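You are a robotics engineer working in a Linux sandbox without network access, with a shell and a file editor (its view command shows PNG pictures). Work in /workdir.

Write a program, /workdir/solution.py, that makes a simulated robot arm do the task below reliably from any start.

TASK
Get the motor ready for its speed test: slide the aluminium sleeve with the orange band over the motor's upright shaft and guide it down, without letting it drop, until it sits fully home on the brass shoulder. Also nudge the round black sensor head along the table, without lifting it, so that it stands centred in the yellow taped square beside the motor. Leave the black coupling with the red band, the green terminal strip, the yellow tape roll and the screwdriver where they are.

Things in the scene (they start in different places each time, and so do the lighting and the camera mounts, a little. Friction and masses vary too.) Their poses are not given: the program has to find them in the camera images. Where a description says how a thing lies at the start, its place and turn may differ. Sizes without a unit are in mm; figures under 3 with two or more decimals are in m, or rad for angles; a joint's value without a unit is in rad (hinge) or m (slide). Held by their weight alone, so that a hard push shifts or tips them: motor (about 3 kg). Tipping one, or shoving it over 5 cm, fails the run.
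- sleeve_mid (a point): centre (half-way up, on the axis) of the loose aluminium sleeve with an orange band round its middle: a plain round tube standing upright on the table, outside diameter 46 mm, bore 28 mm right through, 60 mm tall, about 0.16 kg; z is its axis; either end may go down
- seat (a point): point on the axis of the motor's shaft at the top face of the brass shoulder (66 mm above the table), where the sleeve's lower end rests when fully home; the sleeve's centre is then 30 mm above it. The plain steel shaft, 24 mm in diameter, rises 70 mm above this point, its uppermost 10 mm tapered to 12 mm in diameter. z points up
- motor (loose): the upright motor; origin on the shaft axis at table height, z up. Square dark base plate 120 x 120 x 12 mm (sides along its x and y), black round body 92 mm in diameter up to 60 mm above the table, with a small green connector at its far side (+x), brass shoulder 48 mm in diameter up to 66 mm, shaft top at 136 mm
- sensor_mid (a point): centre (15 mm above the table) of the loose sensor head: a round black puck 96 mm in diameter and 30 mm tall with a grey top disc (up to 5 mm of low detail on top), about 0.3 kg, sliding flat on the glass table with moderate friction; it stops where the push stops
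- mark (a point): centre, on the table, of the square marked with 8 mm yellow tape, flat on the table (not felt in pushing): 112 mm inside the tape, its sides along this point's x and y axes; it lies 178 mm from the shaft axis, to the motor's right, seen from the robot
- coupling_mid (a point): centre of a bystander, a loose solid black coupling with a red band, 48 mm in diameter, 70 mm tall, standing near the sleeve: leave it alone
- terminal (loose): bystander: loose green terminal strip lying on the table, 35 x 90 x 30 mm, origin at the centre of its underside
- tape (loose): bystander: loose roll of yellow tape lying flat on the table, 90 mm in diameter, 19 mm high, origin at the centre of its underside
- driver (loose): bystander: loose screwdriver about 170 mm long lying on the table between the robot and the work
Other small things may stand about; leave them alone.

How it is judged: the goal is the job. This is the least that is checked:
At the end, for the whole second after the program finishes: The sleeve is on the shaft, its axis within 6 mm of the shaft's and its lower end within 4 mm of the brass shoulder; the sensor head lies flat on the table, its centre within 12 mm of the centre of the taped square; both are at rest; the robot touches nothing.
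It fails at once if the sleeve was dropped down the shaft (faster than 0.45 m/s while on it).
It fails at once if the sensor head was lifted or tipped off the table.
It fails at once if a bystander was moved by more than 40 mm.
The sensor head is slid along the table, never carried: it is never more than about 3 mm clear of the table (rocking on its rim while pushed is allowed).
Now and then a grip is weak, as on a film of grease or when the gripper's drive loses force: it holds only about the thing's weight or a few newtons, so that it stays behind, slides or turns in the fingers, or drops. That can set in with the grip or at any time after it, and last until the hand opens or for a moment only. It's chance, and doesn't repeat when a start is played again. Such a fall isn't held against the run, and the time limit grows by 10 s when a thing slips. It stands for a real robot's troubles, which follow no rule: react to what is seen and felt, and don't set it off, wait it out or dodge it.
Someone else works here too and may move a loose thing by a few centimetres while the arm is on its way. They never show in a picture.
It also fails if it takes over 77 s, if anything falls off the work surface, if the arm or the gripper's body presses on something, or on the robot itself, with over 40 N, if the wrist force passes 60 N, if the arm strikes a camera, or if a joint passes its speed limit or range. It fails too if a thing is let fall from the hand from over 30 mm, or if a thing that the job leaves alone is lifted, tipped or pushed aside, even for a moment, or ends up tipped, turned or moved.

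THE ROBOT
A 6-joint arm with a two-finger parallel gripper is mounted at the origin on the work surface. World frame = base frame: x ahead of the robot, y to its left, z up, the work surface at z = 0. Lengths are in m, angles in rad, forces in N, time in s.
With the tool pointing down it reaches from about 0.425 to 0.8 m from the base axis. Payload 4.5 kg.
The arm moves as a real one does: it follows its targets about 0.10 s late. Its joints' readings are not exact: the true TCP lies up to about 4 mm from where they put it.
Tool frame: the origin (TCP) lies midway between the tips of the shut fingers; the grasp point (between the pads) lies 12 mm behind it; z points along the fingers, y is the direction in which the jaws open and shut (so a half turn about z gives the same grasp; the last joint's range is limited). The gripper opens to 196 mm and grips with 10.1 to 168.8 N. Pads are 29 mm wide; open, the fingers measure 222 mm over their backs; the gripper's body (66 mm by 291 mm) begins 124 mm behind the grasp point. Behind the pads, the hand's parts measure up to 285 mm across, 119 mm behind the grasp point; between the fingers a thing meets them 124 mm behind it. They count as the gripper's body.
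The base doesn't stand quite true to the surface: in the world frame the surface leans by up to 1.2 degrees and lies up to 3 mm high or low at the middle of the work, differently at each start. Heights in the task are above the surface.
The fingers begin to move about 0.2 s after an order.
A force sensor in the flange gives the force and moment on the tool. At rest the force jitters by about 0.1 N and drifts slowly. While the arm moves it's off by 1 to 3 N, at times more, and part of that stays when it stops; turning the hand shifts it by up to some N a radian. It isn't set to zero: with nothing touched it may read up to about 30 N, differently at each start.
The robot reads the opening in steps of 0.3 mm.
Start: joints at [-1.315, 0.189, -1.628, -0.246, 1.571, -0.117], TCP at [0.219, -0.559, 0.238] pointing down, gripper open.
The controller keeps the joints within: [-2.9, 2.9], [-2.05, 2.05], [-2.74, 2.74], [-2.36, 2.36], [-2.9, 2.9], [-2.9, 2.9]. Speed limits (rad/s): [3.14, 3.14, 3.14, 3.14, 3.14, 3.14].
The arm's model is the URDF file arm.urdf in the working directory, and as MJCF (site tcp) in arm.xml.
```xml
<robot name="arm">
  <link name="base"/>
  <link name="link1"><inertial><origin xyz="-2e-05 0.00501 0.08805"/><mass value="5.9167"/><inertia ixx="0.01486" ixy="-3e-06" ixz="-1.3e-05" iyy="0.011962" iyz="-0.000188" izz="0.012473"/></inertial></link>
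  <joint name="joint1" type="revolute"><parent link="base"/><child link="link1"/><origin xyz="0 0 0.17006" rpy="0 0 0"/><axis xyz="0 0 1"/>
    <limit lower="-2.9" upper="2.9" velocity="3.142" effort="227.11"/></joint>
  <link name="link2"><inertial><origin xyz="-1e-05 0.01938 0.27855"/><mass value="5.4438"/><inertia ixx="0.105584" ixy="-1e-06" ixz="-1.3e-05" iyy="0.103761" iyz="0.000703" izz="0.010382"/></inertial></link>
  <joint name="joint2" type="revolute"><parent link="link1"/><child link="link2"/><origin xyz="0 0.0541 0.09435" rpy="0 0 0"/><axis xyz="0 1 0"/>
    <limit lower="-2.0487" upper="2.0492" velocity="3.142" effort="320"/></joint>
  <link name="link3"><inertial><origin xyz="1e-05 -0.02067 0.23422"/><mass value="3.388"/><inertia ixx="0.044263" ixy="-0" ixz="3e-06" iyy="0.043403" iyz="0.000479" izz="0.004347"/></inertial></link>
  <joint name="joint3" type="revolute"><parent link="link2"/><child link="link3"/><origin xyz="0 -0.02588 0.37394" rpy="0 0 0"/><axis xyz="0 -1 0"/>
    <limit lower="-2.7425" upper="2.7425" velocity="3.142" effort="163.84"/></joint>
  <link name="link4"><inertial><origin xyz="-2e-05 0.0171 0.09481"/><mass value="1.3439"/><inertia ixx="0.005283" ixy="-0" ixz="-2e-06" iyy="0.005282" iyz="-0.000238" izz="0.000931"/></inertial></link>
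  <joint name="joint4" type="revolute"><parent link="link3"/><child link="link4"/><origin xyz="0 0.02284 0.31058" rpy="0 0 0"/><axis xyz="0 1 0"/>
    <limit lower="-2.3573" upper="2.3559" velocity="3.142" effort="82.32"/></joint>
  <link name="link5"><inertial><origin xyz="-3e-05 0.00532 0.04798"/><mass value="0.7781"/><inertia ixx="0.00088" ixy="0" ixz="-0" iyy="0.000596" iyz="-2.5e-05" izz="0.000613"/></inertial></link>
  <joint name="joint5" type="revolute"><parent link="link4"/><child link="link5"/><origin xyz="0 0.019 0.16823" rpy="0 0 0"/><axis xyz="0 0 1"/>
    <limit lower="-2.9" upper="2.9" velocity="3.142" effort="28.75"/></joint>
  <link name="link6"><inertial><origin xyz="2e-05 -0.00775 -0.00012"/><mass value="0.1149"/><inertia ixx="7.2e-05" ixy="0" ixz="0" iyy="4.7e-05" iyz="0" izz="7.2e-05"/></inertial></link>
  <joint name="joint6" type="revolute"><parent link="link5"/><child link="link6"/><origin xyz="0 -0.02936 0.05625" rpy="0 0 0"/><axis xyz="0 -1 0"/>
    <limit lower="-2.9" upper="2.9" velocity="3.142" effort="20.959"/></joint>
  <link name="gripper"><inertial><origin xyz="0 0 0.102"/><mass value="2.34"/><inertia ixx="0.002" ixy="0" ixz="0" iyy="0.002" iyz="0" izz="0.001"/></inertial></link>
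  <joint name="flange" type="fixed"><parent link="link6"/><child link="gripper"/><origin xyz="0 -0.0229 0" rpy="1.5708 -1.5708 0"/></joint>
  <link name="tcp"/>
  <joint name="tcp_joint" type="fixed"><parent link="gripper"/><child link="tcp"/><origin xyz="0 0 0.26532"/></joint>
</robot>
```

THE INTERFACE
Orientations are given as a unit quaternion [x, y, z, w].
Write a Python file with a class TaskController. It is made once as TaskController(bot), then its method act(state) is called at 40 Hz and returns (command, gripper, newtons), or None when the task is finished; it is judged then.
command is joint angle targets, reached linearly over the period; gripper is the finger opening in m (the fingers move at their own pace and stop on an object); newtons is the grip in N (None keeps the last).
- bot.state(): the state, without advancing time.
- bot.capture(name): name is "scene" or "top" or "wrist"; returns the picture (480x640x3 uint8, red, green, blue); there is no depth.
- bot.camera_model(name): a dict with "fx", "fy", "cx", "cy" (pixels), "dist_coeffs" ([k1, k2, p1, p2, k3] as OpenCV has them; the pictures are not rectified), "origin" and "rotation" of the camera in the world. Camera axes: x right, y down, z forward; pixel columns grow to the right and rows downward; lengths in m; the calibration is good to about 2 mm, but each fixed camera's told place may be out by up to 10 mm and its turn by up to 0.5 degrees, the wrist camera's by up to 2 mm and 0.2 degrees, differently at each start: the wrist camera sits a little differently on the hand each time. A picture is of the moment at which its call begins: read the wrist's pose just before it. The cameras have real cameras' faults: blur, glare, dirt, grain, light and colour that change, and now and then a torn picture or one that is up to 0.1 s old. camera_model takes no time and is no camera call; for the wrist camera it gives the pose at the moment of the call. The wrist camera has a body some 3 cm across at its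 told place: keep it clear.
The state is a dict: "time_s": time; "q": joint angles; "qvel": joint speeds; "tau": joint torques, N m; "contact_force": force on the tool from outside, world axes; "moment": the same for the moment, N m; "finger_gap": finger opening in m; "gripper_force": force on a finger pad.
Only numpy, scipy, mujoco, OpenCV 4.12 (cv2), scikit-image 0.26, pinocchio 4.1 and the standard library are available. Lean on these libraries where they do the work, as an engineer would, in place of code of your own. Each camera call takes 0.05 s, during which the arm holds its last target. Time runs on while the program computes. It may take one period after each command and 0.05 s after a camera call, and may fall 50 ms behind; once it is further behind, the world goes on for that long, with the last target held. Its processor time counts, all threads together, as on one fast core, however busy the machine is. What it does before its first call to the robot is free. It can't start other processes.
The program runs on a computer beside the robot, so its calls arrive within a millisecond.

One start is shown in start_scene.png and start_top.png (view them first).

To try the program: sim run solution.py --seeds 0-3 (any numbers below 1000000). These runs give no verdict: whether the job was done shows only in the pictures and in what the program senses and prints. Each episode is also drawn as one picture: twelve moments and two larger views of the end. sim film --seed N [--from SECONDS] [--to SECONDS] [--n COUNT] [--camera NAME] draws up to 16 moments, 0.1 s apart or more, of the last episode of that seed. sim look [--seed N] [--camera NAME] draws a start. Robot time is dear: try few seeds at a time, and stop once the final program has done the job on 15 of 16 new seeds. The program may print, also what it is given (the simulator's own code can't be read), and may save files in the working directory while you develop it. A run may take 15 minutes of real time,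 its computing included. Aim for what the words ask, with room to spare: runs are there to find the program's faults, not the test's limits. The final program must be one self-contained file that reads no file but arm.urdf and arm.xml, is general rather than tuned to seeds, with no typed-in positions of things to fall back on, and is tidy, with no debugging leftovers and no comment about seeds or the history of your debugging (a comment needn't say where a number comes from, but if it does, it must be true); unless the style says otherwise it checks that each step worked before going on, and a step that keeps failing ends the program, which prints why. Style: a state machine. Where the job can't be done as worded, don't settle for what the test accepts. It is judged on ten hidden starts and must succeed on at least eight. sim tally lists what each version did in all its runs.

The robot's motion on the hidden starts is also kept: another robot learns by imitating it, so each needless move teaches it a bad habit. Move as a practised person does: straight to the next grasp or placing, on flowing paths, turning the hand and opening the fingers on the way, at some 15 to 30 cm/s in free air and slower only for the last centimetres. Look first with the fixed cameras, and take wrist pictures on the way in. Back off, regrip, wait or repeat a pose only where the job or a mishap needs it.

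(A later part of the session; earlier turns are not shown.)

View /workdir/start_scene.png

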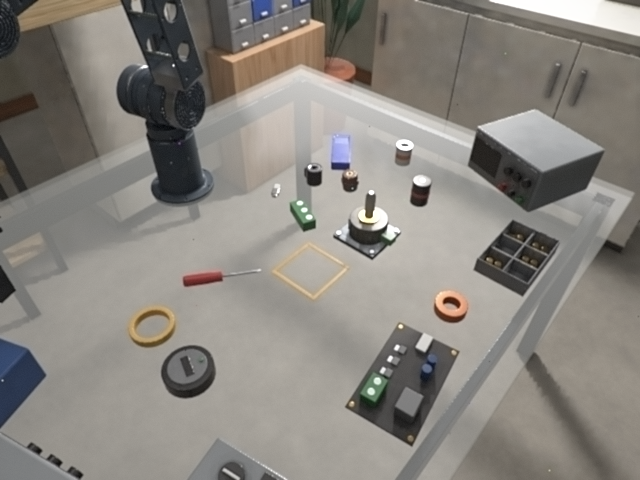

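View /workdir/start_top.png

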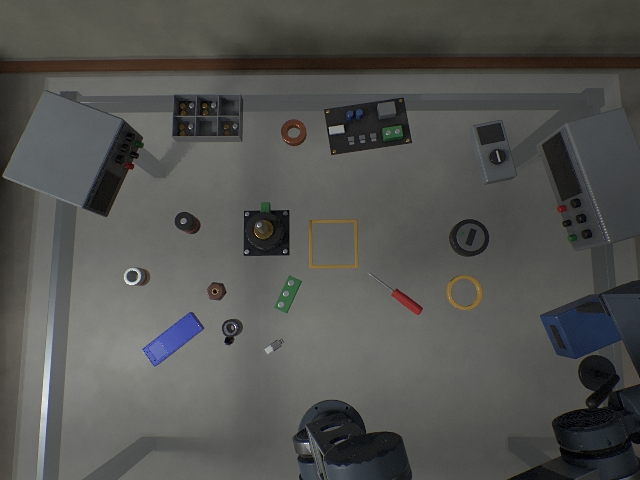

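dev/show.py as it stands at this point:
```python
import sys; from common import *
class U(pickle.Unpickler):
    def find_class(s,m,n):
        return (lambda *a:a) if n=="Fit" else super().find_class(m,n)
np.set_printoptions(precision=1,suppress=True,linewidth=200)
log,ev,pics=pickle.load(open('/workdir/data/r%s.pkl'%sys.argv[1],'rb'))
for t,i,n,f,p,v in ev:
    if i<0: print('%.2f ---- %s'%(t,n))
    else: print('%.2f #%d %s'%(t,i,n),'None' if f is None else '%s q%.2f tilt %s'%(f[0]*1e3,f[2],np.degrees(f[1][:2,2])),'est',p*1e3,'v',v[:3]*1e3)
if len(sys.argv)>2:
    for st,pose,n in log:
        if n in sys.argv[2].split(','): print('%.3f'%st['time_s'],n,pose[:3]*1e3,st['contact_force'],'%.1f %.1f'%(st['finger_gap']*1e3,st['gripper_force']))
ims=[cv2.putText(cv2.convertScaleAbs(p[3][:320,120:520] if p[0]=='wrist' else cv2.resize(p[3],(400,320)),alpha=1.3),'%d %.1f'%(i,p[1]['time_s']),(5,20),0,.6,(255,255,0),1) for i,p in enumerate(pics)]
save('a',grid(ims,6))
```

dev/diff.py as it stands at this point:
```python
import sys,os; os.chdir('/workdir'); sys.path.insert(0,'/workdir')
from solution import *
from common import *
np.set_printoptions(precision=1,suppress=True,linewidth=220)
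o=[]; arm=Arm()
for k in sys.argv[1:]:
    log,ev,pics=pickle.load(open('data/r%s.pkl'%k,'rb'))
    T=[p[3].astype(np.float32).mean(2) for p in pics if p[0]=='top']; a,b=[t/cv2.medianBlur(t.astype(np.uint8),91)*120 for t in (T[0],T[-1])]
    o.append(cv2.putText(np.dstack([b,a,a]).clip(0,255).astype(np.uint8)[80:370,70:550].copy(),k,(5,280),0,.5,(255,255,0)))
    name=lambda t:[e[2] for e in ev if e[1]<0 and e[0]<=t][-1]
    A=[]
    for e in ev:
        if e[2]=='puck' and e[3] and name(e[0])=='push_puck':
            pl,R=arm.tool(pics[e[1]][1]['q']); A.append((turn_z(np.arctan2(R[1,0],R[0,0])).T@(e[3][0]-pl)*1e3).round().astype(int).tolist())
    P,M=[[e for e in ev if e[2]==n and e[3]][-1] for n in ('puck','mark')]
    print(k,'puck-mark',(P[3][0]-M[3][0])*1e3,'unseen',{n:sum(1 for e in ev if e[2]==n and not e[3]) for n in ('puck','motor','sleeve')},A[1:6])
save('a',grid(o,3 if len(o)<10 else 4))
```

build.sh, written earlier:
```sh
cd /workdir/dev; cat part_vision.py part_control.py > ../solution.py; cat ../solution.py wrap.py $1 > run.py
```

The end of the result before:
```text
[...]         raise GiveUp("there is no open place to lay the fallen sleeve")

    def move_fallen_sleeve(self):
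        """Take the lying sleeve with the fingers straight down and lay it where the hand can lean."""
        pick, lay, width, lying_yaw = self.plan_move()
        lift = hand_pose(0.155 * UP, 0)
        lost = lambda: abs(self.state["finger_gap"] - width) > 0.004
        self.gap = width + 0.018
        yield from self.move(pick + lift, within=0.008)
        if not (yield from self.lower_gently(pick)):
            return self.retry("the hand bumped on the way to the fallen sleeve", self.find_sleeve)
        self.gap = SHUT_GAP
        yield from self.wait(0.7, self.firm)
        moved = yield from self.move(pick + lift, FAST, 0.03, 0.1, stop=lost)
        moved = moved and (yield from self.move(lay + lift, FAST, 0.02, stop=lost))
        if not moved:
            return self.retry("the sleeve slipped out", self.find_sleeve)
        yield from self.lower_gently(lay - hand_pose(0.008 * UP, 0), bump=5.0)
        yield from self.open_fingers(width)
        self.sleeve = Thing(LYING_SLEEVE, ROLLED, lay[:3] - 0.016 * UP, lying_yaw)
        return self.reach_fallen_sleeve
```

```bash
cd /workdir/dev; t(){ (cat inj.py; echo "PHASE,DELAY,DUR,GAP=$1"; echo "$3") > i.py; sh build.sh i.py; (cd ..; echo "== $1"; sim run dev/run.py --seeds $2); }; t "'lift_sleeve',-1,1.125,0.049" 16; t "'carry_sleeve',0.1,0.125,0.0478" 17 "
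_I=TaskController
class TaskController(_I):
    once=True
    def push_puck(s):
        p=s.push_plan
        if s.once: s.push_plan=p._replace(aside=np.array([.012,.004,0])); s.once=False
        r=yield from super().push_puck(); s.push_plan=p; return r
"; sh build.sh; python show.py 345936 | grep held | cut -c1-60; python show.py 327314 | grep -E "held|--" | cut -c1-60; python diff.py 345936 327314
```

```text
== 'lift_sleeve',-1,1.125,0.049
seed 16: ran (15.72 s, 0.4 s of it while the program computed)
  peaks (forces smoothed over 0.04 s; joint_speed as a share of its limit): {'wrist_N': 7.9, 'joint_speed': 0.39}; upsets: ['sleeve was moved 20 mm at 7.3 s']
  printed:
    Done: the sleeve is home and the sensor head is in its square.
    key 327314 reach_puck@0.0 push_puck@3.0 leave_puck@5.8 reach_sleeve@6.2 grip_sleeve@9.3 lift_sleeve@9.5 carry_sleeve@10.0 line_up@11.2 slide_on@11.8 release@13.4 check_sleeve@14.2 check_puck@14.3 end@14.4
seed 16 drawn, picture: /workdir/pics/film_78_16.png
1 run
== 'carry_sleeve',0.1,0.125,0.0478
seed 17: ran (36.8 s, 0.5 s of it while the program computed)
  peaks (forces smoothed over 0.04 s; joint_speed as a share of its limit): {'wrist_N': 16.27, 'joint_speed': 0.74}
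  printed:
    Something lies in the square: aimed 13 mm off centre to spare it.
    6.4 s: the sensor head is off centre; going to reach_puck
    15.2 s: the sleeve slipped out; going to find_sleeve
    17.5 s: the fallen sleeve has no room round it; going to move_fallen_sleeve
    Done: the sleeve is home and the sensor head is in its square.
    key 345936 reach_puck@0.0 push_puck@2.8 leave_puck@6.0 reach_puck@6.3 push_puck@9.5 leave_puck@10.3 reach_sleeve@10.7 grip_sleeve@14.1 lift_sleeve@14.2 carry_sleeve@14.7 find_sleeve@15.2 reach_fallen_sleeve@15.9 move_fallen_sleeve@17.4 reach_fallen_sleeve@24.3 pick_fallen_sleeve@25.6 grip_sleeve@29.5 lift_sleeve@29.9 carry_sleeve@30.3 line_up@32.0 slide_on@32.6 release@34.3 check_sleeve@35.3 check_puck@35.4 end@35.5
seed 17 drawn, picture: /workdir/pics/film_79_17.png
1 run
14.22 #28 held [-0.2  0.3 22.7] q1.00 tilt [0. 0.] est [-0.2
14.44 #29 held [-0.2  0.3 22.7] q1.00 tilt [0. 0.] est [-0.2
14.69 #30 held [-0.2  0.3 22.7] q1.00 tilt [0. 0.] est [-0.2
15.19 #31 held [-0.2  0.3 22.7] q1.00 tilt [0. 0.] est [-0.2
29.85 #40 held [17.9 -0.1 12.7] q1.00 tilt [-40.5   0. ] est
30.10 #41 held [17.9 -0.1 12.7] q1.00 tilt [-40.5   0. ] est
30.60 #42 held [17.9 -0.1 12.7] q1.00 tilt [-40.5   0. ] est
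31.10 #43 held [17.9 -0.1 12.7] q1.00 tilt [-40.5   0. ] est
31.60 #44 held [17.9 -0.1 12.7] q1.00 tilt [-40.5   0. ] est
31.88 #45 held [17.9 -0.1 12.7] q1.00 tilt [-40.5   0. ] est
32.10 #46 held [17.9 -0.1 12.7] q1.00 tilt [-40.5   0. ] est
32.35 #47 held [17.9 -0.1 12.7] q1.00 tilt [-40.5   0. ] est
32.60 #48 held [17.9 -0.1 12.7] q1.00 tilt [-40.5   0. ] est
0.00 ---- reach_puck
2.95 ---- push_puck
5.80 ---- leave_puck
6.17 ---- reach_sleeve
9.35 ---- grip_sleeve
9.50 #19 held [-0.7  0.7 22.8] q1.00 tilt [0. 0.] est [-0.7 
9.50 ---- lift_sleeve
9.75 #20 held [-0.7  0.6 22.8] q1.00 tilt [0. 0.] est [-0.7 
9.97 ---- carry_sleeve
10.25 #21 held [-2.7  0.7 47.4] q1.00 tilt [1.9 0. ] est [-2
10.75 #22 held [-2.7  0.8 47.4] q1.00 tilt [1.9 0. ] est [-2
11.03 #23 held [-2.7  0.9 47.4] q1.00 tilt [1.9 0. ] est [-2
11.25 ---- line_up
11.28 #24 held [-2.7  1.  47.4] q1.00 tilt [1.9 0. ] est [-2
11.53 #25 held [-2.7  1.  47.4] q1.00 tilt [1.9 0. ] est [-2
11.78 #26 held [-2.7  1.  47.4] q1.00 tilt [1.9 0. ] est [-2
11.78 ---- slide_on
13.38 ---- release
14.20 ---- check_sleeve
14.30 ---- check_puck
14.43 ---- end
345936 puck-mark [ 1.3  1.1 -0.4] unseen {'puck': 0, 'motor': 0, 'sleeve': 0} [[50, -1, -13], [50, -1, -10], [50, -1, -11], [50, -1, -12], [50, -1, -13]]
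327314 puck-mark [-0.3 -0.7 -0.2] unseen {'puck': 0, 'motor': 0, 'sleeve': 0} [[48, -1, -12], [48, -1, -13], [48, -1, -13], [48, -1, -13], [48, -1, -14]]
```

```bash
cd /workdir/dev; t(){ (cat inj.py; echo "PHASE,DELAY,DUR,GAP=$1") > i.py; sh build.sh i.py; (cd ..; echo "== $1"; sim run dev/run.py --seeds $2); }; t "'grip_sleeve',0.05,0.3,0.047" 19;  t "'grip_sleeve',0.05,0.6,0.047" 28; sh build.sh
```

```text
== 'grip_sleeve',0.05,0.3,0.047
seed 19: ran (18.57 s, 0.42 s of it while the program computed)
  peaks (forces smoothed over 0.04 s; joint_speed as a share of its limit): {'wrist_N': 12.5, 'joint_speed': 0.45}
  printed:
    10.1 s: the sleeve slipped while being lifted; going to put_back
    Done: the sleeve is home and the sensor head is in its square.
    key 337332 reach_puck@0.0 push_puck@3.1 leave_puck@6.5 reach_sleeve@6.9 grip_sleeve@9.7 lift_sleeve@9.8 put_back@10.1 regrip@10.9 grip_sleeve@11.7 lift_sleeve@12.1 carry_sleeve@12.6 line_up@14.1 slide_on@14.6 release@16.1 check_sleeve@17.1 check_puck@17.1 end@17.3
seed 19 drawn, picture: /workdir/pics/film_80_19.png
1 run
== 'grip_sleeve',0.05,0.6,0.047
seed 28: ran (16.7 s, 0.4 s of it while the program computed)
  peaks (forces smoothed over 0.04 s; joint_speed as a share of its limit): {'wrist_N': 12.9, 'joint_speed': 0.43}
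  printed:
    9.1 s: the sleeve slipped while being lifted; going to put_back
    Done: the sleeve is home and the sensor head is in its square.
    key 331733 reach_puck@0.0 push_puck@3.1 leave_puck@5.4 reach_sleeve@5.8 grip_sleeve@8.6 lift_sleeve@8.8 put_back@9.0 regrip@9.6 grip_sleeve@10.5 lift_sleeve@10.8 carry_sleeve@11.3 line_up@12.0 slide_on@12.6 release@14.2 check_sleeve@15.2 check_puck@15.3 end@15.4
seed 28 drawn, picture: /workdir/pics/film_81_28.png
1 run
```

```bash
cd /workdir && sh dev/build.sh; wc -l solution.py; md5sum solution.py; sim run solution.py --seeds 200-207 2>&1 | tail -80
```

```bash
cd /workdir && cat solution.py | head -c 29000
```

```text
1350 solution.py
d721b927bb421db84e3fe6272a7da29b  solution.py
seed 200: ran (16.54 s, 0.42 s of it while the program computed)
  peaks (forces smoothed over 0.04 s; joint_speed as a share of its limit): {'wrist_N': 7.08, 'joint_speed': 0.5}
  printed:
    Done: the sleeve is home and the sensor head is in its square.
seed 201: ran (16.1 s, 0.42 s of it while the program computed)
  peaks (forces smoothed over 0.04 s; joint_speed as a share of its limit): {'wrist_N': 9.94, 'joint_speed': 0.51}
  printed:
    Done: the sleeve is home and the sensor head is in its square.
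seed 202: ran (16.57 s, 0.42 s of it while the program computed)
  peaks (forces smoothed over 0.04 s; joint_speed as a share of its limit): {'wrist_N': 9.63, 'joint_speed': 0.48}
  printed:
    Done: the sleeve is home and the sensor head is in its square.
seed 203: ran (16.53 s, 0.43 s of it while the program computed)
  peaks (forces smoothed over 0.04 s; joint_speed as a share of its limit): {'wrist_N': 7.75, 'joint_speed': 0.46}; upsets: ['sleeve was moved 23 mm at 7.9 s']
  printed:
    Done: the sleeve is home and the sensor head is in its square.
seed 204: ran (17.11 s, 0.41 s of it while the program computed)
  peaks (forces smoothed over 0.04 s; joint_speed as a share of its limit): {'wrist_N': 5.8, 'joint_speed': 0.5}
  printed:
    Done: the sleeve is home and the sensor head is in its square.
seed 205: ran (17.62 s, 0.42 s of it while the program computed)
  peaks (forces smoothed over 0.04 s; joint_speed as a share of its limit): {'wrist_N': 5.54, 'joint_speed': 0.54}; upsets: ['sleeve was moved 21 mm at 8.8 s']
  printed:
    Done: the sleeve is home and the sensor head is in its square.
seed 206: ran (17.4 s, 0.42 s of it while the program computed)
  peaks (forces smoothed over 0.04 s; joint_speed as a share of its limit): {'wrist_N': 8.85, 'joint_speed': 0.51}; upsets: ['sleeve was moved 22 mm at 8.5 s']
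  printed:
    Done: the sleeve is home and the sensor head is in its square.
seed 207: ran (17.84 s, 0.42 s of it while the program computed)
  peaks (forces smoothed over 0.04 s; joint_speed as a share of its limit): {'wrist_N': 10.02, 'joint_speed': 0.54}; upsets: ['sleeve was moved 16 mm at 8.2 s']
  printed:
    Done: the sleeve is home and the sensor head is in its square.
seed 200 drawn, picture: /workdir/pics/film_89_200.png
seed 201 drawn, picture: /workdir/pics/film_89_201.png
seed 202 drawn, picture: /workdir/pics/film_89_202.png
seed 203 drawn, picture: /workdir/pics/film_89_203.png
seed 204 drawn, picture: /workdir/pics/film_89_204.png
seed 205 drawn, picture: /workdir/pics/film_89_205.png
seed 206 drawn, picture: /workdir/pics/film_89_206.png
seed 207 drawn, picture: /workdir/pics/film_89_207.png
8 run
```

```text
"""Get the motor ready: push the sensor head into its square, then fit the sleeve on the shaft.

The fixed cameras give the layout; the wrist camera refines each thing on the way in by fitting
a model of its edges.  A state machine (TaskController) does the job and checks every step.
Lengths are in m, angles in rad, forces in N.
"""
from collections import deque, namedtuple
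from functools import partial
from itertools import product

import cv2
import mujoco
import numpy as np
from scipy import ndimage
from scipy.linalg import block_diag
from scipy.spatial.transform import Rotation

cv2.setNumThreads(1)

# Sizes of the things and of the hand.
SLEEVE_R, BORE_R, SLEEVE_H, BAND_HALF = 0.023, 0.014, 0.060, 0.008
FACE_R = 0.022                  # the sleeve's end face, inside its chamfer
PUCK_R, PUCK_H, DISC_R, DISC_H = 0.048, 0.030, 0.035, 0.033
SEAT_R, SEAT_H, SHAFT_R, SHAFT_H, TIP_R = 0.024, 0.066, 0.012, 0.136, 0.006
BODY_R, BODY_H, PLATE_HALF, PLATE_H = 0.046, 0.060, 0.060, 0.012
MARK_HALF, TAPE_W, MARK_FROM_SHAFT = 0.056, 0.008, 0.178
PAD_HALF, PAD_DEPTH, FINGER_T, FINGER_LEN = 0.0145, 0.012, 0.013, 0.131
HAND_ROW = 292                  # the gripper's body fills the wrist picture below this row

X, Y, UP = np.eye(3)


def unit(v):
    return v / max(np.linalg.norm(v), 1e-9)


def heading(angle):
    return np.array([np.cos(angle), np.sin(angle), 0.0])


def turn_z(angle):
    return Rotation.from_rotvec(angle * UP).as_matrix()


def turn_y(angle):
    return Rotation.from_rotvec(angle * Y).as_matrix()


# ---------------------------------------------------------------------------- edge models
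# An edge set is an array of rows (point, normal, channel, tangent); the normal points to the
# side on which the channel is higher.  A model maps the camera's place in the thing's frame to
# the edges seen from there.

RED, WARM = 0, 1                # channels: red, and red minus blue


def ring(radius, z, outward, channel, count=48):
    a = (np.arange(count) + 0.5) * 2 * np.pi / count
    n = np.c_[np.cos(a), np.sin(a), np.zeros(count)]
    return np.c_[radius * n + z * UP, outward * n, np.full(count, channel), np.cross(UP, n)]


def line(middle, tangent, half, normal, channel, count):
    points = middle + np.linspace(-0.85, 0.85, count)[:, None] * half * tangent
    return np.c_[points, np.tile(np.r_[normal, channel, tangent], (count, 1))]


def square(half, z, outward, channel, count=16):
    return np.vstack([line(half * n + z * UP, np.cross(UP, n), half, outward * n, channel, count)
                      for n in map(heading, np.arange(4) * np.pi / 2)])


def outline(top_edges, eye):
    """Outline of a dark prism on the table: walls that face the eye end at their foot."""
    edges = top_edges.copy()
    edges[np.sum((eye - edges[:, :3]) * edges[:, 3:6], axis=1) > 0, 2] = 0.0
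    return edges


def not_behind(edges, eye, radius, top):
    """The edges that an upright cylinder on the thing's axis doesn't hide."""
    p = edges[:, :3]
    ray = (eye - p)[:, :2] * ((top - p[:, 2]) / (eye[2] - p[:, 2]))[:, None]
    s = np.clip(-np.sum(p[:, :2] * ray, axis=1) / (np.sum(ray * ray, axis=1) + 1e-12), 0, 1)
    return edges[np.linalg.norm(p[:, :2] + s[:, None] * ray, axis=1) > radius]


PUCK_DISC, PUCK_RIM = ring(DISC_R, DISC_H, -1, RED), ring(PUCK_R, PUCK_H, 1, RED)
SLEEVE_BORE, SLEEVE_RIM = ring(BORE_R, SLEEVE_H, 1, RED), ring(FACE_R, SLEEVE_H, -1, RED)
SLEEVE_BAND = np.vstack([ring(SLEEVE_R, SLEEVE_H / 2 + s * BAND_HALF, 1, WARM) for s in (-1, 1)])
LYING_BAND = np.vstack(
    [line(1.5 * SLEEVE_R * UP + BAND_HALF * n, Y, SLEEVE_R, -n, WARM, 16) for n in (X, -X)]
    + [line(1.5 * SLEEVE_R * UP + FACE_R * n, X, BAND_HALF, -n, WARM, 8) for n in (Y, -Y)])
MARK_TAPE = np.vstack([square(MARK_HALF, 0, 1, WARM), square(MARK_HALF + TAPE_W, 0, -1, WARM)])
MOTOR_BRASS = np.vstack([ring(SEAT_R, SEAT_H, -1, channel, 32) for channel in (RED, WARM)])
MOTOR_TIP = ring(TIP_R, SHAFT_H, -1, RED, 16)
MOTOR_PLATE = square(PLATE_HALF, PLATE_H, 1, RED, 20)


def puck_edges(eye):
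    return np.vstack([PUCK_DISC, outline(PUCK_RIM, eye)])


def band_edges(eye):
    """The borders of the orange band on the side that faces the eye."""
    sight = eye - SLEEVE_BAND[:, :3]
    band = SLEEVE_BAND[np.sum(sight * SLEEVE_BAND[:, 3:6], axis=1) > 0.1 * np.linalg.norm(sight, axis=1)]
    band[:, 3:6] = np.sign(SLEEVE_H / 2 - band[:, 2:3]) * UP
    return band


def sleeve_edges(eye):
    """The band and the top face, less the part of the bore past which the eye looks right through."""
    sight = eye - SLEEVE_BORE[:, :3]
    at_foot = SLEEVE_BORE[:, :2] - sight[:, :2] * SLEEVE_H / sight[:, 2:]
    bore = SLEEVE_BORE[np.linalg.norm(at_foot, axis=1) > BORE_R + 0.001]
    return np.vstack([bore, SLEEVE_RIM, band_edges(eye)])


def lying_edges(eye):
    """The band of a sleeve that lies along x: its two borders and its outline."""
    turn, shift = turn_y(np.pi / 2), SLEEVE_R * UP - SLEEVE_H / 2 * X
    borders = band_edges(turn.T @ (eye - shift))
    for columns in (slice(0, 3), slice(3, 6), slice(7, 10)):
        borders[:, columns] = borders[:, columns] @ turn.T
    borders[:, :3] += shift
    side = unit(np.cross(X, eye - SLEEVE_R * UP))
    return np.vstack([borders] + [line(SLEEVE_R * (UP + n), X, BAND_HALF, -n, WARM, 8) for n in (side, -side)])


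def mark_edges(eye):
    return MARK_TAPE


def motor_edges(eye):
    plate = not_behind(outline(MOTOR_PLATE, eye), eye, BODY_R + 0.002, BODY_H)
    below = not_behind(np.vstack([MOTOR_BRASS, plate]), eye, SHAFT_R + 0.002, SHAFT_H)
    return np.vstack([below, MOTOR_TIP])


# `flat` are edges at one height, by which a thing is searched for; `edges` is its full model.
Shape = namedtuple("Shape", "flat edges")
PUCK = Shape(np.vstack([PUCK_DISC, PUCK_RIM]), puck_edges)
SLEEVE = Shape(np.vstack([SLEEVE_BORE, SLEEVE_RIM]), sleeve_edges)
LYING_SLEEVE = Shape(LYING_BAND, lying_edges)
MARK = Shape(MARK_TAPE, mark_edges)
BRASS = Shape(MOTOR_BRASS, lambda eye: not_behind(MOTOR_BRASS, eye, SHAFT_R, SHAFT_H))
MOTOR = Shape(MOTOR_PLATE, motor_edges)

# A fitted pose: place of the middle of the underside, turn, and the share of edges found.
Fit = namedtuple("Fit", "place turn quality")

# How far a fit may shift along and turn about the thing's x, y and z.
ON_TABLE = (0.01, 0.01, 0.002, 1e-4, 1e-4, 1e-4)
ROUND = (0.02, 0.02, 0.01, 1e-3, 1e-3, 1e-4)
ANGULAR = (0.02, 0.02, 0.01, 1e-3, 1e-3, 0.1)
LEANING = (0.02, 0.02, 0.01, 0.015, 0.015, 0.1)
ROLLED = (0.02, 0.02, 0.002, 1e-4, 1e-4, 0.2)
JUST_GRIPPED = (0.005, 0.005, 1e-4, 1e-4, 1e-3, 1e-4)
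IN_HAND = (2e-5, 0.002, 0.01, 1e-4, 0.1, 1e-4)


# ---------------------------------------------------------------------------- pictures

class View:
    """One picture with its camera, and the measurements that can be made in it."""

    _undistort_maps = {}

    def __init__(self, picture, camera):
        k = np.array([[camera["fx"], 0, camera["cx"]], [0, camera["fy"], camera["cy"]], [0, 0, 1]])
        distortion = np.asarray(camera["dist_coeffs"], float)
        if distortion.any():
            key = k.tobytes() + distortion.tobytes()
            if key not in self._undistort_maps:
                self._undistort_maps[key] = cv2.initUndistortRectifyMap(
                    k, distortion, None, k, picture.shape[1::-1], cv2.CV_16SC2)
            picture = cv2.remap(picture, *self._undistort_maps[key], cv2.INTER_LINEAR)
        self.eye = np.array(camera["origin"], float)
        self.focal = camera["fx"]
        self.matrix = k @ Rotation.from_quat(camera["rotation"]).as_matrix().T
        level = max(float(np.median(picture[120:280:4, 120:520:4])), 20.0)
        self.rgb = cv2.GaussianBlur(picture.astype(np.float32), (3, 3), 0.7) * np.float32(1 / level)
        self.channels = cv2.transform(self.rgb, np.float32([[1, 0, 0], [1, 0, -1]]))
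        self.clear = np.zeros(picture.shape[:2], np.uint8)
        self.clear[4:-4, 4:-4] = 1

    def project(self, points):
        h = (points - self.eye) @ self.matrix.T
        return h[..., :2] / np.maximum(h[..., 2:], 1e-3)

    def cover(self, points):
        """Ignore the part of the picture behind the convex body with these corners."""
        hull = cv2.convexHull(np.round(self.project(points)).astype(np.int32))
        cv2.fillConvexPoly(self.clear, hull, 0)
        cv2.polylines(self.clear, [hull], True, 0, 5)

    def sample(self, image, pixels):
        pixels = np.atleast_2d(pixels).astype(np.float32).reshape(-1, pixels.shape[-2], 2)
        return cv2.remap(image, pixels, None, cv2.INTER_LINEAR)

    def plan(self, image, corner, shape, step, z):
        """The picture laid on the level plane at height z: rows run along x, columns along y."""
        origin = np.r_[corner[:2], z] - self.eye
        warp = self.matrix @ np.c_[[0, step, 0], [step, 0, 0], origin]
        return cv2.warpPerspective(image, warp, tuple(shape[::-1]),
                                   flags=cv2.INTER_LINEAR | cv2.WARP_INVERSE_MAP)

    def search(self, edges, centre, reach, yaws=(0.0,), count=1):
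        """Best matches (score, place, yaw) of level edges within `reach` of `centre`."""
        z = centre[2] + edges[0, 2]
        step = max(0.0015, 0.8 * (self.eye[2] - z) / self.focal)
        half = int(np.linalg.norm(edges[:, :2], axis=1).max() / step) + 2
        cells = (np.broadcast_to(reach, 2) / step).astype(int)
        corner, shape = centre[:2] - (cells + half) * step, 2 * (cells + half) + 1
        plan = cv2.GaussianBlur(self.plan(self.channels, corner, shape, step, z), (0, 0), 0.7)
        clear = cv2.erode(self.plan(self.clear, corner, shape, step, z), np.ones((3, 3)))
        fields = {}
        for channel in np.unique(edges[:, 6]).astype(int):
            gradient = np.dstack([cv2.Sobel(plan[..., channel], -1, *d) for d in ((0, 1), (1, 0))])
            size = cv2.magnitude(gradient[..., 0], gradient[..., 1])
            fields[channel] = gradient * (clear / (size + 0.25))[..., None]
        best = np.full(2 * cells + 1, -1.0, np.float32)
        best_yaw = np.zeros(best.shape)
        for yaw in yaws:
            turn = turn_z(yaw)[:2, :2]
            at = np.round(edges[:, :2] @ turn.T / step).astype(int) + half
            score = np.zeros_like(best)
            for channel, field in fields.items():
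                mine = edges[:, 6] == channel
                template = np.zeros((2 * half + 1, 2 * half + 1, 2), np.float32)
                np.add.at(template, tuple(at[mine].T), edges[mine, 3:5] @ turn.T / len(edges))
                score += cv2.matchTemplate(field, template, cv2.TM_CCORR)
            best_yaw[score > best] = yaw
            best = np.maximum(best, score)
        matches = []
        for _ in range(count):
            cell = np.unravel_index(best.argmax(), best.shape)
            place = centre + np.r_[(np.array(cell) - cells) * step, 0]
            matches.append((float(best[cell]), place, float(best_yaw[cell])))
            cv2.circle(best, (int(cell[1]), int(cell[0])), int(0.02 / step), -1.0, -1)
        return matches

    def find_edges(self, points, normals, tangents, channels, width):
        """Look across each projected edge for the steepest rise of its channel."""
        pixels = self.project(points)
        along = self.project(points + 1e-4 * tangents) - pixels
        across = along[:, ::-1] * [1, -1] / np.linalg.norm(along, axis=1, keepdims=True)
        across *= np.sign(np.sum(across * (self.project(points + 1e-4 * normals) - pixels), axis=1))[:, None]
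        offsets = np.arange(-width - 1, width + 1.1, 0.5)
        line = pixels[:, None] + offsets[:, None] * across[:, None]
        rows = np.arange(len(points))
        profile = self.sample(self.channels, line)[rows, :, channels]
        rise = profile[:, 2:] - profile[:, :-2]
        peak = rise[:, 1:-1].argmax(axis=1) + 1
        before, top, after = (rise[rows, peak + i] for i in (-1, 0, 1))
        shift = offsets[peak + 1] + 0.25 * np.clip((after - before) / (2 * top - before - after + 1e-6), -1, 1)
        seen = self.sample(self.clear, np.round(line)).all(axis=1)
        found = seen & (top > 0.025) & (top >= before) & (top >= after)
        return pixels + shift[:, None] * across, across, found, seen

    def contrast(self, edges, places, turn):
        """How well the edges match the picture with the thing at each of several places."""
        points = places[:, None] + edges[:, :3] @ turn.T
        pixels = self.project(points)
        step = self.project(points + 0.002 * edges[:, 3:6] @ turn.T) - pixels
        step *= 1.2 / (np.linalg.norm(step, axis=2, keepdims=True) + 1e-9)
        rise = self.sample(self.channels, pixels + step) - self.sample(self.channels, pixels - step)
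        rise = rise[:, np.arange(len(edges)), edges[:, 6].astype(int)]
        return np.sum(self.sample(self.clear, np.round(pixels)) * rise / (np.abs(rise) + 0.15), axis=1)

    def fit(self, shape, place, turn, spread, widths=(5, 3, 2), pivot=0.0):
        """Fit a model's pose to the picture; `spread` is the prior on the shift along and the
        turn about each of the thing's axes, which cross `pivot` above its underside."""
        place = place + pivot * turn[:, 2]
        axes = block_diag(turn, turn, 1)
        prior = axes / np.square(np.r_[spread, 0.3]) @ axes.T
        change = np.zeros(7)                        # shift, turn, bright sides' bloom in pixels
        for width in widths:
            now = Rotation.from_rotvec(change[3:6]).as_matrix() @ turn
            edges = shape.edges(now.T @ (self.eye - place - change[:3]) + pivot * UP).copy()
            edges[:, 2] -= pivot
            pixels, across, found, seen = self.find_edges(
                edges[:, :3] @ now.T + place + change[:3], edges[:, 3:6] @ now.T,
                edges[:, 7:] @ now.T, edges[:, 6].astype(int), width)
            if found.sum() < 20:
                return Fit(place, turn, 0.0)
            for _ in range(4):
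                arms = edges[:, :3] @ (Rotation.from_rotvec(change[3:6]).as_matrix() @ turn).T
                h = (arms + place + change[:3] - self.eye) @ self.matrix.T
                at = h[:, :2] / h[:, 2:]
                miss = np.sum((pixels - at) * across, axis=1) + change[6]
                pull = (across @ self.matrix[:2] - np.sum(across * at, axis=1)[:, None] * self.matrix[2]) / h[:, 2:]
                jacobian = np.c_[pull, np.cross(arms, pull), -np.ones(len(pull))]
                weighted = jacobian.T * (found / (1 + (miss / (0.25 * width)) ** 2) ** 2)
                change += np.linalg.solve(weighted @ jacobian + prior, weighted @ miss - prior @ change)
        quality = np.sum(found & (np.abs(miss) < 0.8)) / max(seen.sum(), 0.5 * len(edges))
        turn = Rotation.from_rotvec(change[3:6]).as_matrix() @ turn
        return Fit(place + change[:3] - pivot * turn[:, 2], turn, quality)


# ---------------------------------------------------------------------------- the layout

WORK_CENTRE, WORK_HALF = np.array([0.55, 0.0, 0.0]), np.array([0.32, 0.62])
QUARTER_TURN, HALF_TURN = np.radians(np.arange(-45, 45, 4)), np.radians(np.arange(-90, 90, 12))


def locate(views, shape, wanted=lambda place: True):
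    """Matches (score, place) of a round thing in the top and scene views, best first."""
    matches = [(0.0, WORK_CENTRE)]
    for view in views:
        for _, place, _ in view.search(shape.flat, WORK_CENTRE, WORK_HALF, count=3):
            if wanted(place):
                top, scene = (v.search(shape.flat, place, 0.025)[0] for v in views)
                trusted, place = (views[0], top[1]) if top[0] > 0.7 * scene[0] else (views[1], scene[1])
                quality = trusted.fit(shape, place, np.eye(3), ON_TABLE, (2, 1.5)).quality
                matches.append((0.4 * top[0] + 0.25 * scene[0] + 0.35 * quality, place))
    return sorted(matches, key=lambda match: -match[0])


def locate_motor(views):
    """Score, place and yaw of the motor: a brass disc in the middle of a dark square."""
    best = (0.0, None, 0.0)
    for score, place in locate(views, BRASS)[:4]:
        plate, _, yaw = views[0].search(MOTOR_PLATE, place, 0.008, QUARTER_TURN)[0]
        best = max(best, ((score + plate) / 2, place, yaw), key=lambda match: match[0])
    return best


def locate_mark(views, motor):
    """Score, place and yaw of the taped square, which lies to the motor's right."""
    for view in views:
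        centre = motor + 0.8 * MARK_FROM_SHAFT * heading(-np.pi / 2)
        score, place, yaw = view.search(MARK_TAPE, centre, (0.14, 0.07), QUARTER_TURN)[0]
        if score > 0.35:
            break
    return score, place, yaw


class Clutter:
    """Whatever stands out from the table in the top picture, as a map of free distances."""

    STEP, HEIGHT, BULKY = 0.003, 0.025, 0.11

    def __init__(self, view):
        self.view = view
        self.corner = WORK_CENTRE[:2] - WORK_HALF - 0.06
        shape = (2 * (WORK_HALF + 0.06) / self.STEP).astype(int)
        plan = view.plan(view.rgb, self.corner, shape, self.STEP, self.HEIGHT)
        plan = cv2.convertScaleAbs(cv2.GaussianBlur(plan, (0, 0), 0.8), alpha=100)
        table = cv2.medianBlur(plan, 71).astype(np.float32) + 5
        ratio = (plan + np.float32(5)) / table
        odd = (np.abs(ratio - 1).max(axis=2) > 0.22) | (np.ptp(ratio, axis=2) > 0.16)
        contrast = cv2.morphologyEx(ratio.mean(axis=2), cv2.MORPH_GRADIENT, np.ones((3, 3)))
        edgy = contrast > max(0.06, 3.5 * np.median(contrast))
        outlined = cv2.morphologyEx(edgy.astype(np.uint8), cv2.MORPH_CLOSE, np.ones((3, 3)))
        self.taken = odd.astype(np.uint8) | cv2.erode(outlined, np.ones((2, 2)))
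        self.shift = np.zeros(3)                    # true place minus place in the picture
        self.distances = None

    def cells(self, points):
        """Map cells (column, row) in which the camera sees these points."""
        eye = self.view.eye
        flat = eye + (points - eye) * ((eye[2] - self.HEIGHT) / (eye[2] - points[:, 2]))[:, None]
        return np.round((flat[:, :2] - self.corner) / self.STEP).astype(np.int32)[:, ::-1].copy()

    def drop_convex(self, points):
        cv2.fillConvexPoly(self.taken, cv2.convexHull(self.cells(points)), 0)
        self.distances = None

    def drop_tape(self, place, yaw):
        radius = (MARK_HALF + TAPE_W / 2) * np.sqrt(2)
        corners = place + radius * np.array([heading(yaw + np.pi / 4 + k * np.pi / 2) for k in range(4)])
        cv2.polylines(self.taken, [self.cells(corners)], True, 0, 7)
        self.distances = None

    def room(self, points, bulky_only=False):
        return float(self.distance(points, bulky_only).min())

    def distance(self, points, bulky_only=False):
        """Distance from each point to anything on the table, or to anything so bulky that it
        may be tall."""
        if self.distances is None:
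            solid = cv2.morphologyEx(self.taken, cv2.MORPH_OPEN, np.ones((2, 2)))
            _, labels, boxes, _ = cv2.connectedComponentsWithStats(solid)
            bulky = solid & (boxes[:, 2:4].max(axis=1) * self.STEP > self.BULKY)[labels]
            self.distances = [cv2.distanceTransform(1 - mask, cv2.DIST_L2, 5) * self.STEP for mask in (solid, bulky)]
        cells = ((points - self.shift)[..., :2].reshape(-1, 2) - self.corner) / self.STEP
        return ndimage.map_coordinates(self.distances[bulky_only], cells.T, order=1, mode="nearest")


def cylinder(place, radius, height, turn=np.eye(3)):
    """Points on the two rims of a cylinder."""
    return place + np.vstack([ring(radius, z, 1, RED, 16)[:, :3] for z in (0, height)]) @ turn.T


# ---------------------------------------------------------------------------- the arm
# A hand pose is (x, y, z, yaw, tilt about world x, tilt about world y).  At yaw 0 and no tilt
# the fingers point down, the jaws open along y and the wrist camera is on the +x side.

DOWN = np.diag([1.0, -1.0, -1.0])
JOINT_LIMITS = np.array([2.9, 2.05, 2.74, 2.36, 2.9, 2.9]) - 0.02
JOINT_SPEED = 2.0
SIDE_OFFSET = 0.07              # of the wrist from the plane through the base axis
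LEAN = np.pi / 4                # of the hand, to pick up a fallen sleeve


def hand_pose(place, yaw, tilt=(0.0, 0.0)):
    return np.r_[place, yaw, tilt[:2]]


def hand_turn(pose):
    return Rotation.from_rotvec([pose[4], pose[5], 0]).as_matrix() @ turn_z(pose[3]) @ DOWN


def span(change):
    """Length of a change of pose; a turn counts as the travel that takes as long."""
    return max(np.linalg.norm(change[:3]), 0.16 * np.linalg.norm(change[3:]))


def finger_corners(gap, sides=(-1, 1), depths=(0.0,)):
    """Corners of the fingers in the tool frame."""
    return np.array([[x, side * (gap / 2 + y), -depth] for side in sides for depth in depths
                     for x in (-PAD_HALF, 0, PAD_HALF) for y in (0, FINGER_T)])


class Arm:
    """Forward and inverse kinematics."""

    def __init__(self):
        self.model = mujoco.MjModel.from_xml_path("arm.xml")
        self.data = mujoco.MjData(self.model)
        self.site = self.model.site("tcp").id

    def tool(self, q):
        self.data.qpos[:] = q
        mujoco.mj_kinematics(self.model, self.data)
        return self.data.site_xpos[self.site].copy(), self.data.site_xmat[self.site].reshape(3, 3).copy()

    def jacobian(self):
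        """Jacobian at the joints last given to tool()."""
        jacobian = np.zeros((6, 6))
        mujoco.mj_comPos(self.model, self.data)
        mujoco.mj_jacSite(self.model, self.data, jacobian[:3], jacobian[3:], self.site)
        return jacobian

    def joints(self, pose, q, steps=3):
        """Joints near q that give the pose, and by how much they miss it."""
        goal = hand_turn(pose)
        for _ in range(steps):
            place, turn = self.tool(q)
            error = np.r_[pose[:3] - place, Rotation.from_matrix(goal @ turn.T).as_rotvec()]
            j = self.jacobian()
            q = q + np.clip(np.linalg.solve(j.T @ j + 1e-5 * np.eye(6), j.T @ error), -0.3, 0.3)
            q = np.clip(q, -JOINT_LIMITS, JOINT_LIMITS)
        return q, span(error)

    def can_follow(self, poses, q):
        """Whether the arm can go from joints q through these poses with its elbow bent, its wrist
        not folded far, and its forearm high above the things on the table."""
        for start, end in zip(poses, poses[1:]):
            for pose in np.linspace(start, end, 7)[1:]:
                q, miss = self.joints(pose, q, 5)
                awkward = q[2] > -0.5 or abs(q[3]) > 2.1 or self.data.body("link4").xpos[2] < 0.2
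                if miss > 0.001 or awkward or np.any(np.abs(q) > JOINT_LIMITS - 0.05):
                    return False
        return True

    @staticmethod
    def can_face(place, yaw):
        """Whether the last joint's range allows this yaw with the fingers down at this place."""
        base = np.arctan2(place[1], place[0]) - np.arcsin(SIDE_OFFSET / np.hypot(place[0], place[1]))
        return abs(yaw - base) < 2.82


class Thing:
    """Running estimate of where a thing stands, from sightings made while the hand moves."""

    def __init__(self, shape, spread, place, yaw=0.0):
        self.shape, self.spread = shape, spread
        self.place, self.turn = place.copy(), turn_z(yaw)
        self.variance = np.diag([0.008, 0.008, 0.006]) ** 2
        self.steady_sightings = 0

    @property
    def yaw(self):
        return np.arctan2(self.turn[1, 0], self.turn[0, 0])

    def measure(self, view, reach=0.055):
        """The thing's pose in this view, or None."""
        yaws = self.yaw + np.array([0, -0.08, 0.08, -0.16, 0.16] if self.spread[5] > 0.01 else [0])
        _, place, yaw = view.search(self.shape.flat, self.place, reach, yaws)[0]
        fit = view.fit(self.shape, place, turn_z(yaw), self.spread)
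        if fit.quality < 0.7:
            unmoved = view.fit(self.shape, self.place, turn_z(self.yaw), self.spread)
            fit = max(fit, unmoved, key=lambda f: f.quality)
        return fit if fit.quality > 0.55 else None

    def forget_place(self):
        """Allow for the thing having moved along the table."""
        self.variance = np.diag([0.03 ** 2, 0.03 ** 2, self.variance[2, 2]])
        self.steady_sightings = 0

    def update(self, fit, velocity):
        """Take in a sighting.  A picture may be old, so it counts less along the camera's way."""
        noise = np.diag([0.001, 0.001, 0.002]) ** 2 + 0.03 ** 2 * np.outer(velocity, velocity)
        noise += (0.008 * np.linalg.norm(velocity[:2])) ** 2 * np.eye(3)
        self.variance = self.variance + 0.0007 ** 2 * np.eye(3)
        surprise = fit.place - self.place
        if surprise[:2] @ np.linalg.solve((self.variance + noise)[:2, :2], surprise[:2]) > 12:
            self.forget_place()
        gain = self.variance @ np.linalg.inv(self.variance + noise)
        self.place = self.place + gain @ surprise
        self.variance = self.variance - gain @ self.variance
        self.turn = fit.turn
        self.steady_sightings += np.linalg.norm(velocity[:2]) < 0.10


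class Hold:
    """How the sleeve sits in the fingers: its axis crosses the line between the pads at `pivot`
    (tool frame), its foot is `length` from there, and it is turned about that line by `pitch`."""

    def __init__(self, middle, pitch):
        """`middle` is the sleeve's centre in the tool frame."""
        self.pitch = pitch
        axis = self.turn[:, 2]
        above_middle = (-PAD_DEPTH - middle[2]) / axis[2]
        self.pivot, self.length = middle + above_middle * axis, SLEEVE_H / 2 + above_middle
        self.fresh, self.slipped = True, False

    @property
    def turn(self):
        return DOWN @ turn_y(self.pitch)

    @property
    def foot(self):
        return self.pivot - self.length * self.turn[:, 2]

    def measure(self, view, place, turn):
        """Update from a wrist view taken with the tool at this pose.  One camera can't tell a
        slide from a shift toward itself, so the shift is measured only at first, when the sleeve
        is known not to have slid."""
        if self.pitch <= -LEAN:                     # the hand hides the sleeve's top
            return
        pivot = place + turn @ self.pivot
        fresh, self.fresh = self.fresh, False
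        length, pitch = (self.length, self.pitch) if fresh else self.search(view, pivot, turn)
        axes = turn @ DOWN @ turn_y(pitch)
        spread, widths = (JUST_GRIPPED, (4, 2, 1.5)) if fresh else (IN_HAND, (2, 1.5))
        fit = view.fit(SLEEVE, pivot - length * axes[:, 2], axes, spread, widths, pivot=length)
        if fit.quality < 0.4:
            return
        foot, axis = turn.T @ (fit.place - place), turn.T @ fit.turn[:, 2]
        length, pitch = (self.pivot - foot) @ axis, np.arctan2(axis[0], -axis[2])
        if fresh:
            self.pivot = foot + length * axis
        self.pivot[1] += 0.5 * (foot[1] - self.pivot[1])
        if abs(length - self.length) > 0.005 or abs(pitch - self.pitch) > 0.07:
            self.length, self.pitch, self.slipped = length, pitch, True

    def search(self, view, pivot, turn):
        """The length and pitch that match the view best; a change must be worth its while."""
        lengths, options = np.arange(0.006, 0.07, 0.002), []
        for pitch in self.pitch + np.radians(np.arange(-36, 37, 3)):
            axes = turn @ DOWN @ turn_y(pitch)
            edges = sleeve_edges(axes.T @ (view.eye - pivot) + self.length * UP)
            scores = view.contrast(edges, pivot - lengths[:, None] * axes[:, 2], axes)
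            scores -= 100 * np.abs(lengths - self.length) + 6 * abs(pitch - self.pitch)
            options.append((scores.max(), lengths[scores.argmax()], pitch))
        return max(options)[1:]


# ---------------------------------------------------------------------------- the job

PERIOD, LAG = 0.025, 0.10
FAST, NEAR, PUSH, SLIDE, FEEL = 0.28, 0.14, 0.11, 0.07, 0.02        # speeds of the hand
ACCELERATION, BRAKING = 0.9, 0.45
PUSH_GAP, PUSH_HEIGHT, STAND_OFF = 0.060, 0.014, 0.014
PUCK_AHEAD = PAD_HALF + np.sqrt(PUCK_R ** 2 - (PUSH_GAP / 2) ** 2)  # when against both fingers
OPEN_GAP, SHUT_GAP, GRASP_HEIGHT = 0.074, 0.030, 0.022
GRIP, FIRM_GRIP = 45.0, 100.0
PUCK_TOLERANCE = 0.005
TRIES = 4

# The puck's places along a push, the hand's yaw at each, and the end's offset from the square's centre.
PushPlan = namedtuple("PushPlan", "lane yaws aside")


class GiveUp(Exception):
    """The job can't go on; the message says why."""


class TaskController:
    """The state machine.  Each state is a generator of commands that returns the next state."""

    def __init__(self, bot):
        self.bot = bot
        self.arm = Arm()
        self.state = None
        self.gap, self.grip = PUSH_GAP, GRIP
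        self.velocity = np.zeros(6)
        self.forces = deque(maxlen=8)
        self.last_look = -1.0
        self.failures = {}
        self.sleeve_home = False
        self.machine = self.run()

    def act(self, state):
        self.state = state
        self.forces.append(np.asarray(state["contact_for
```

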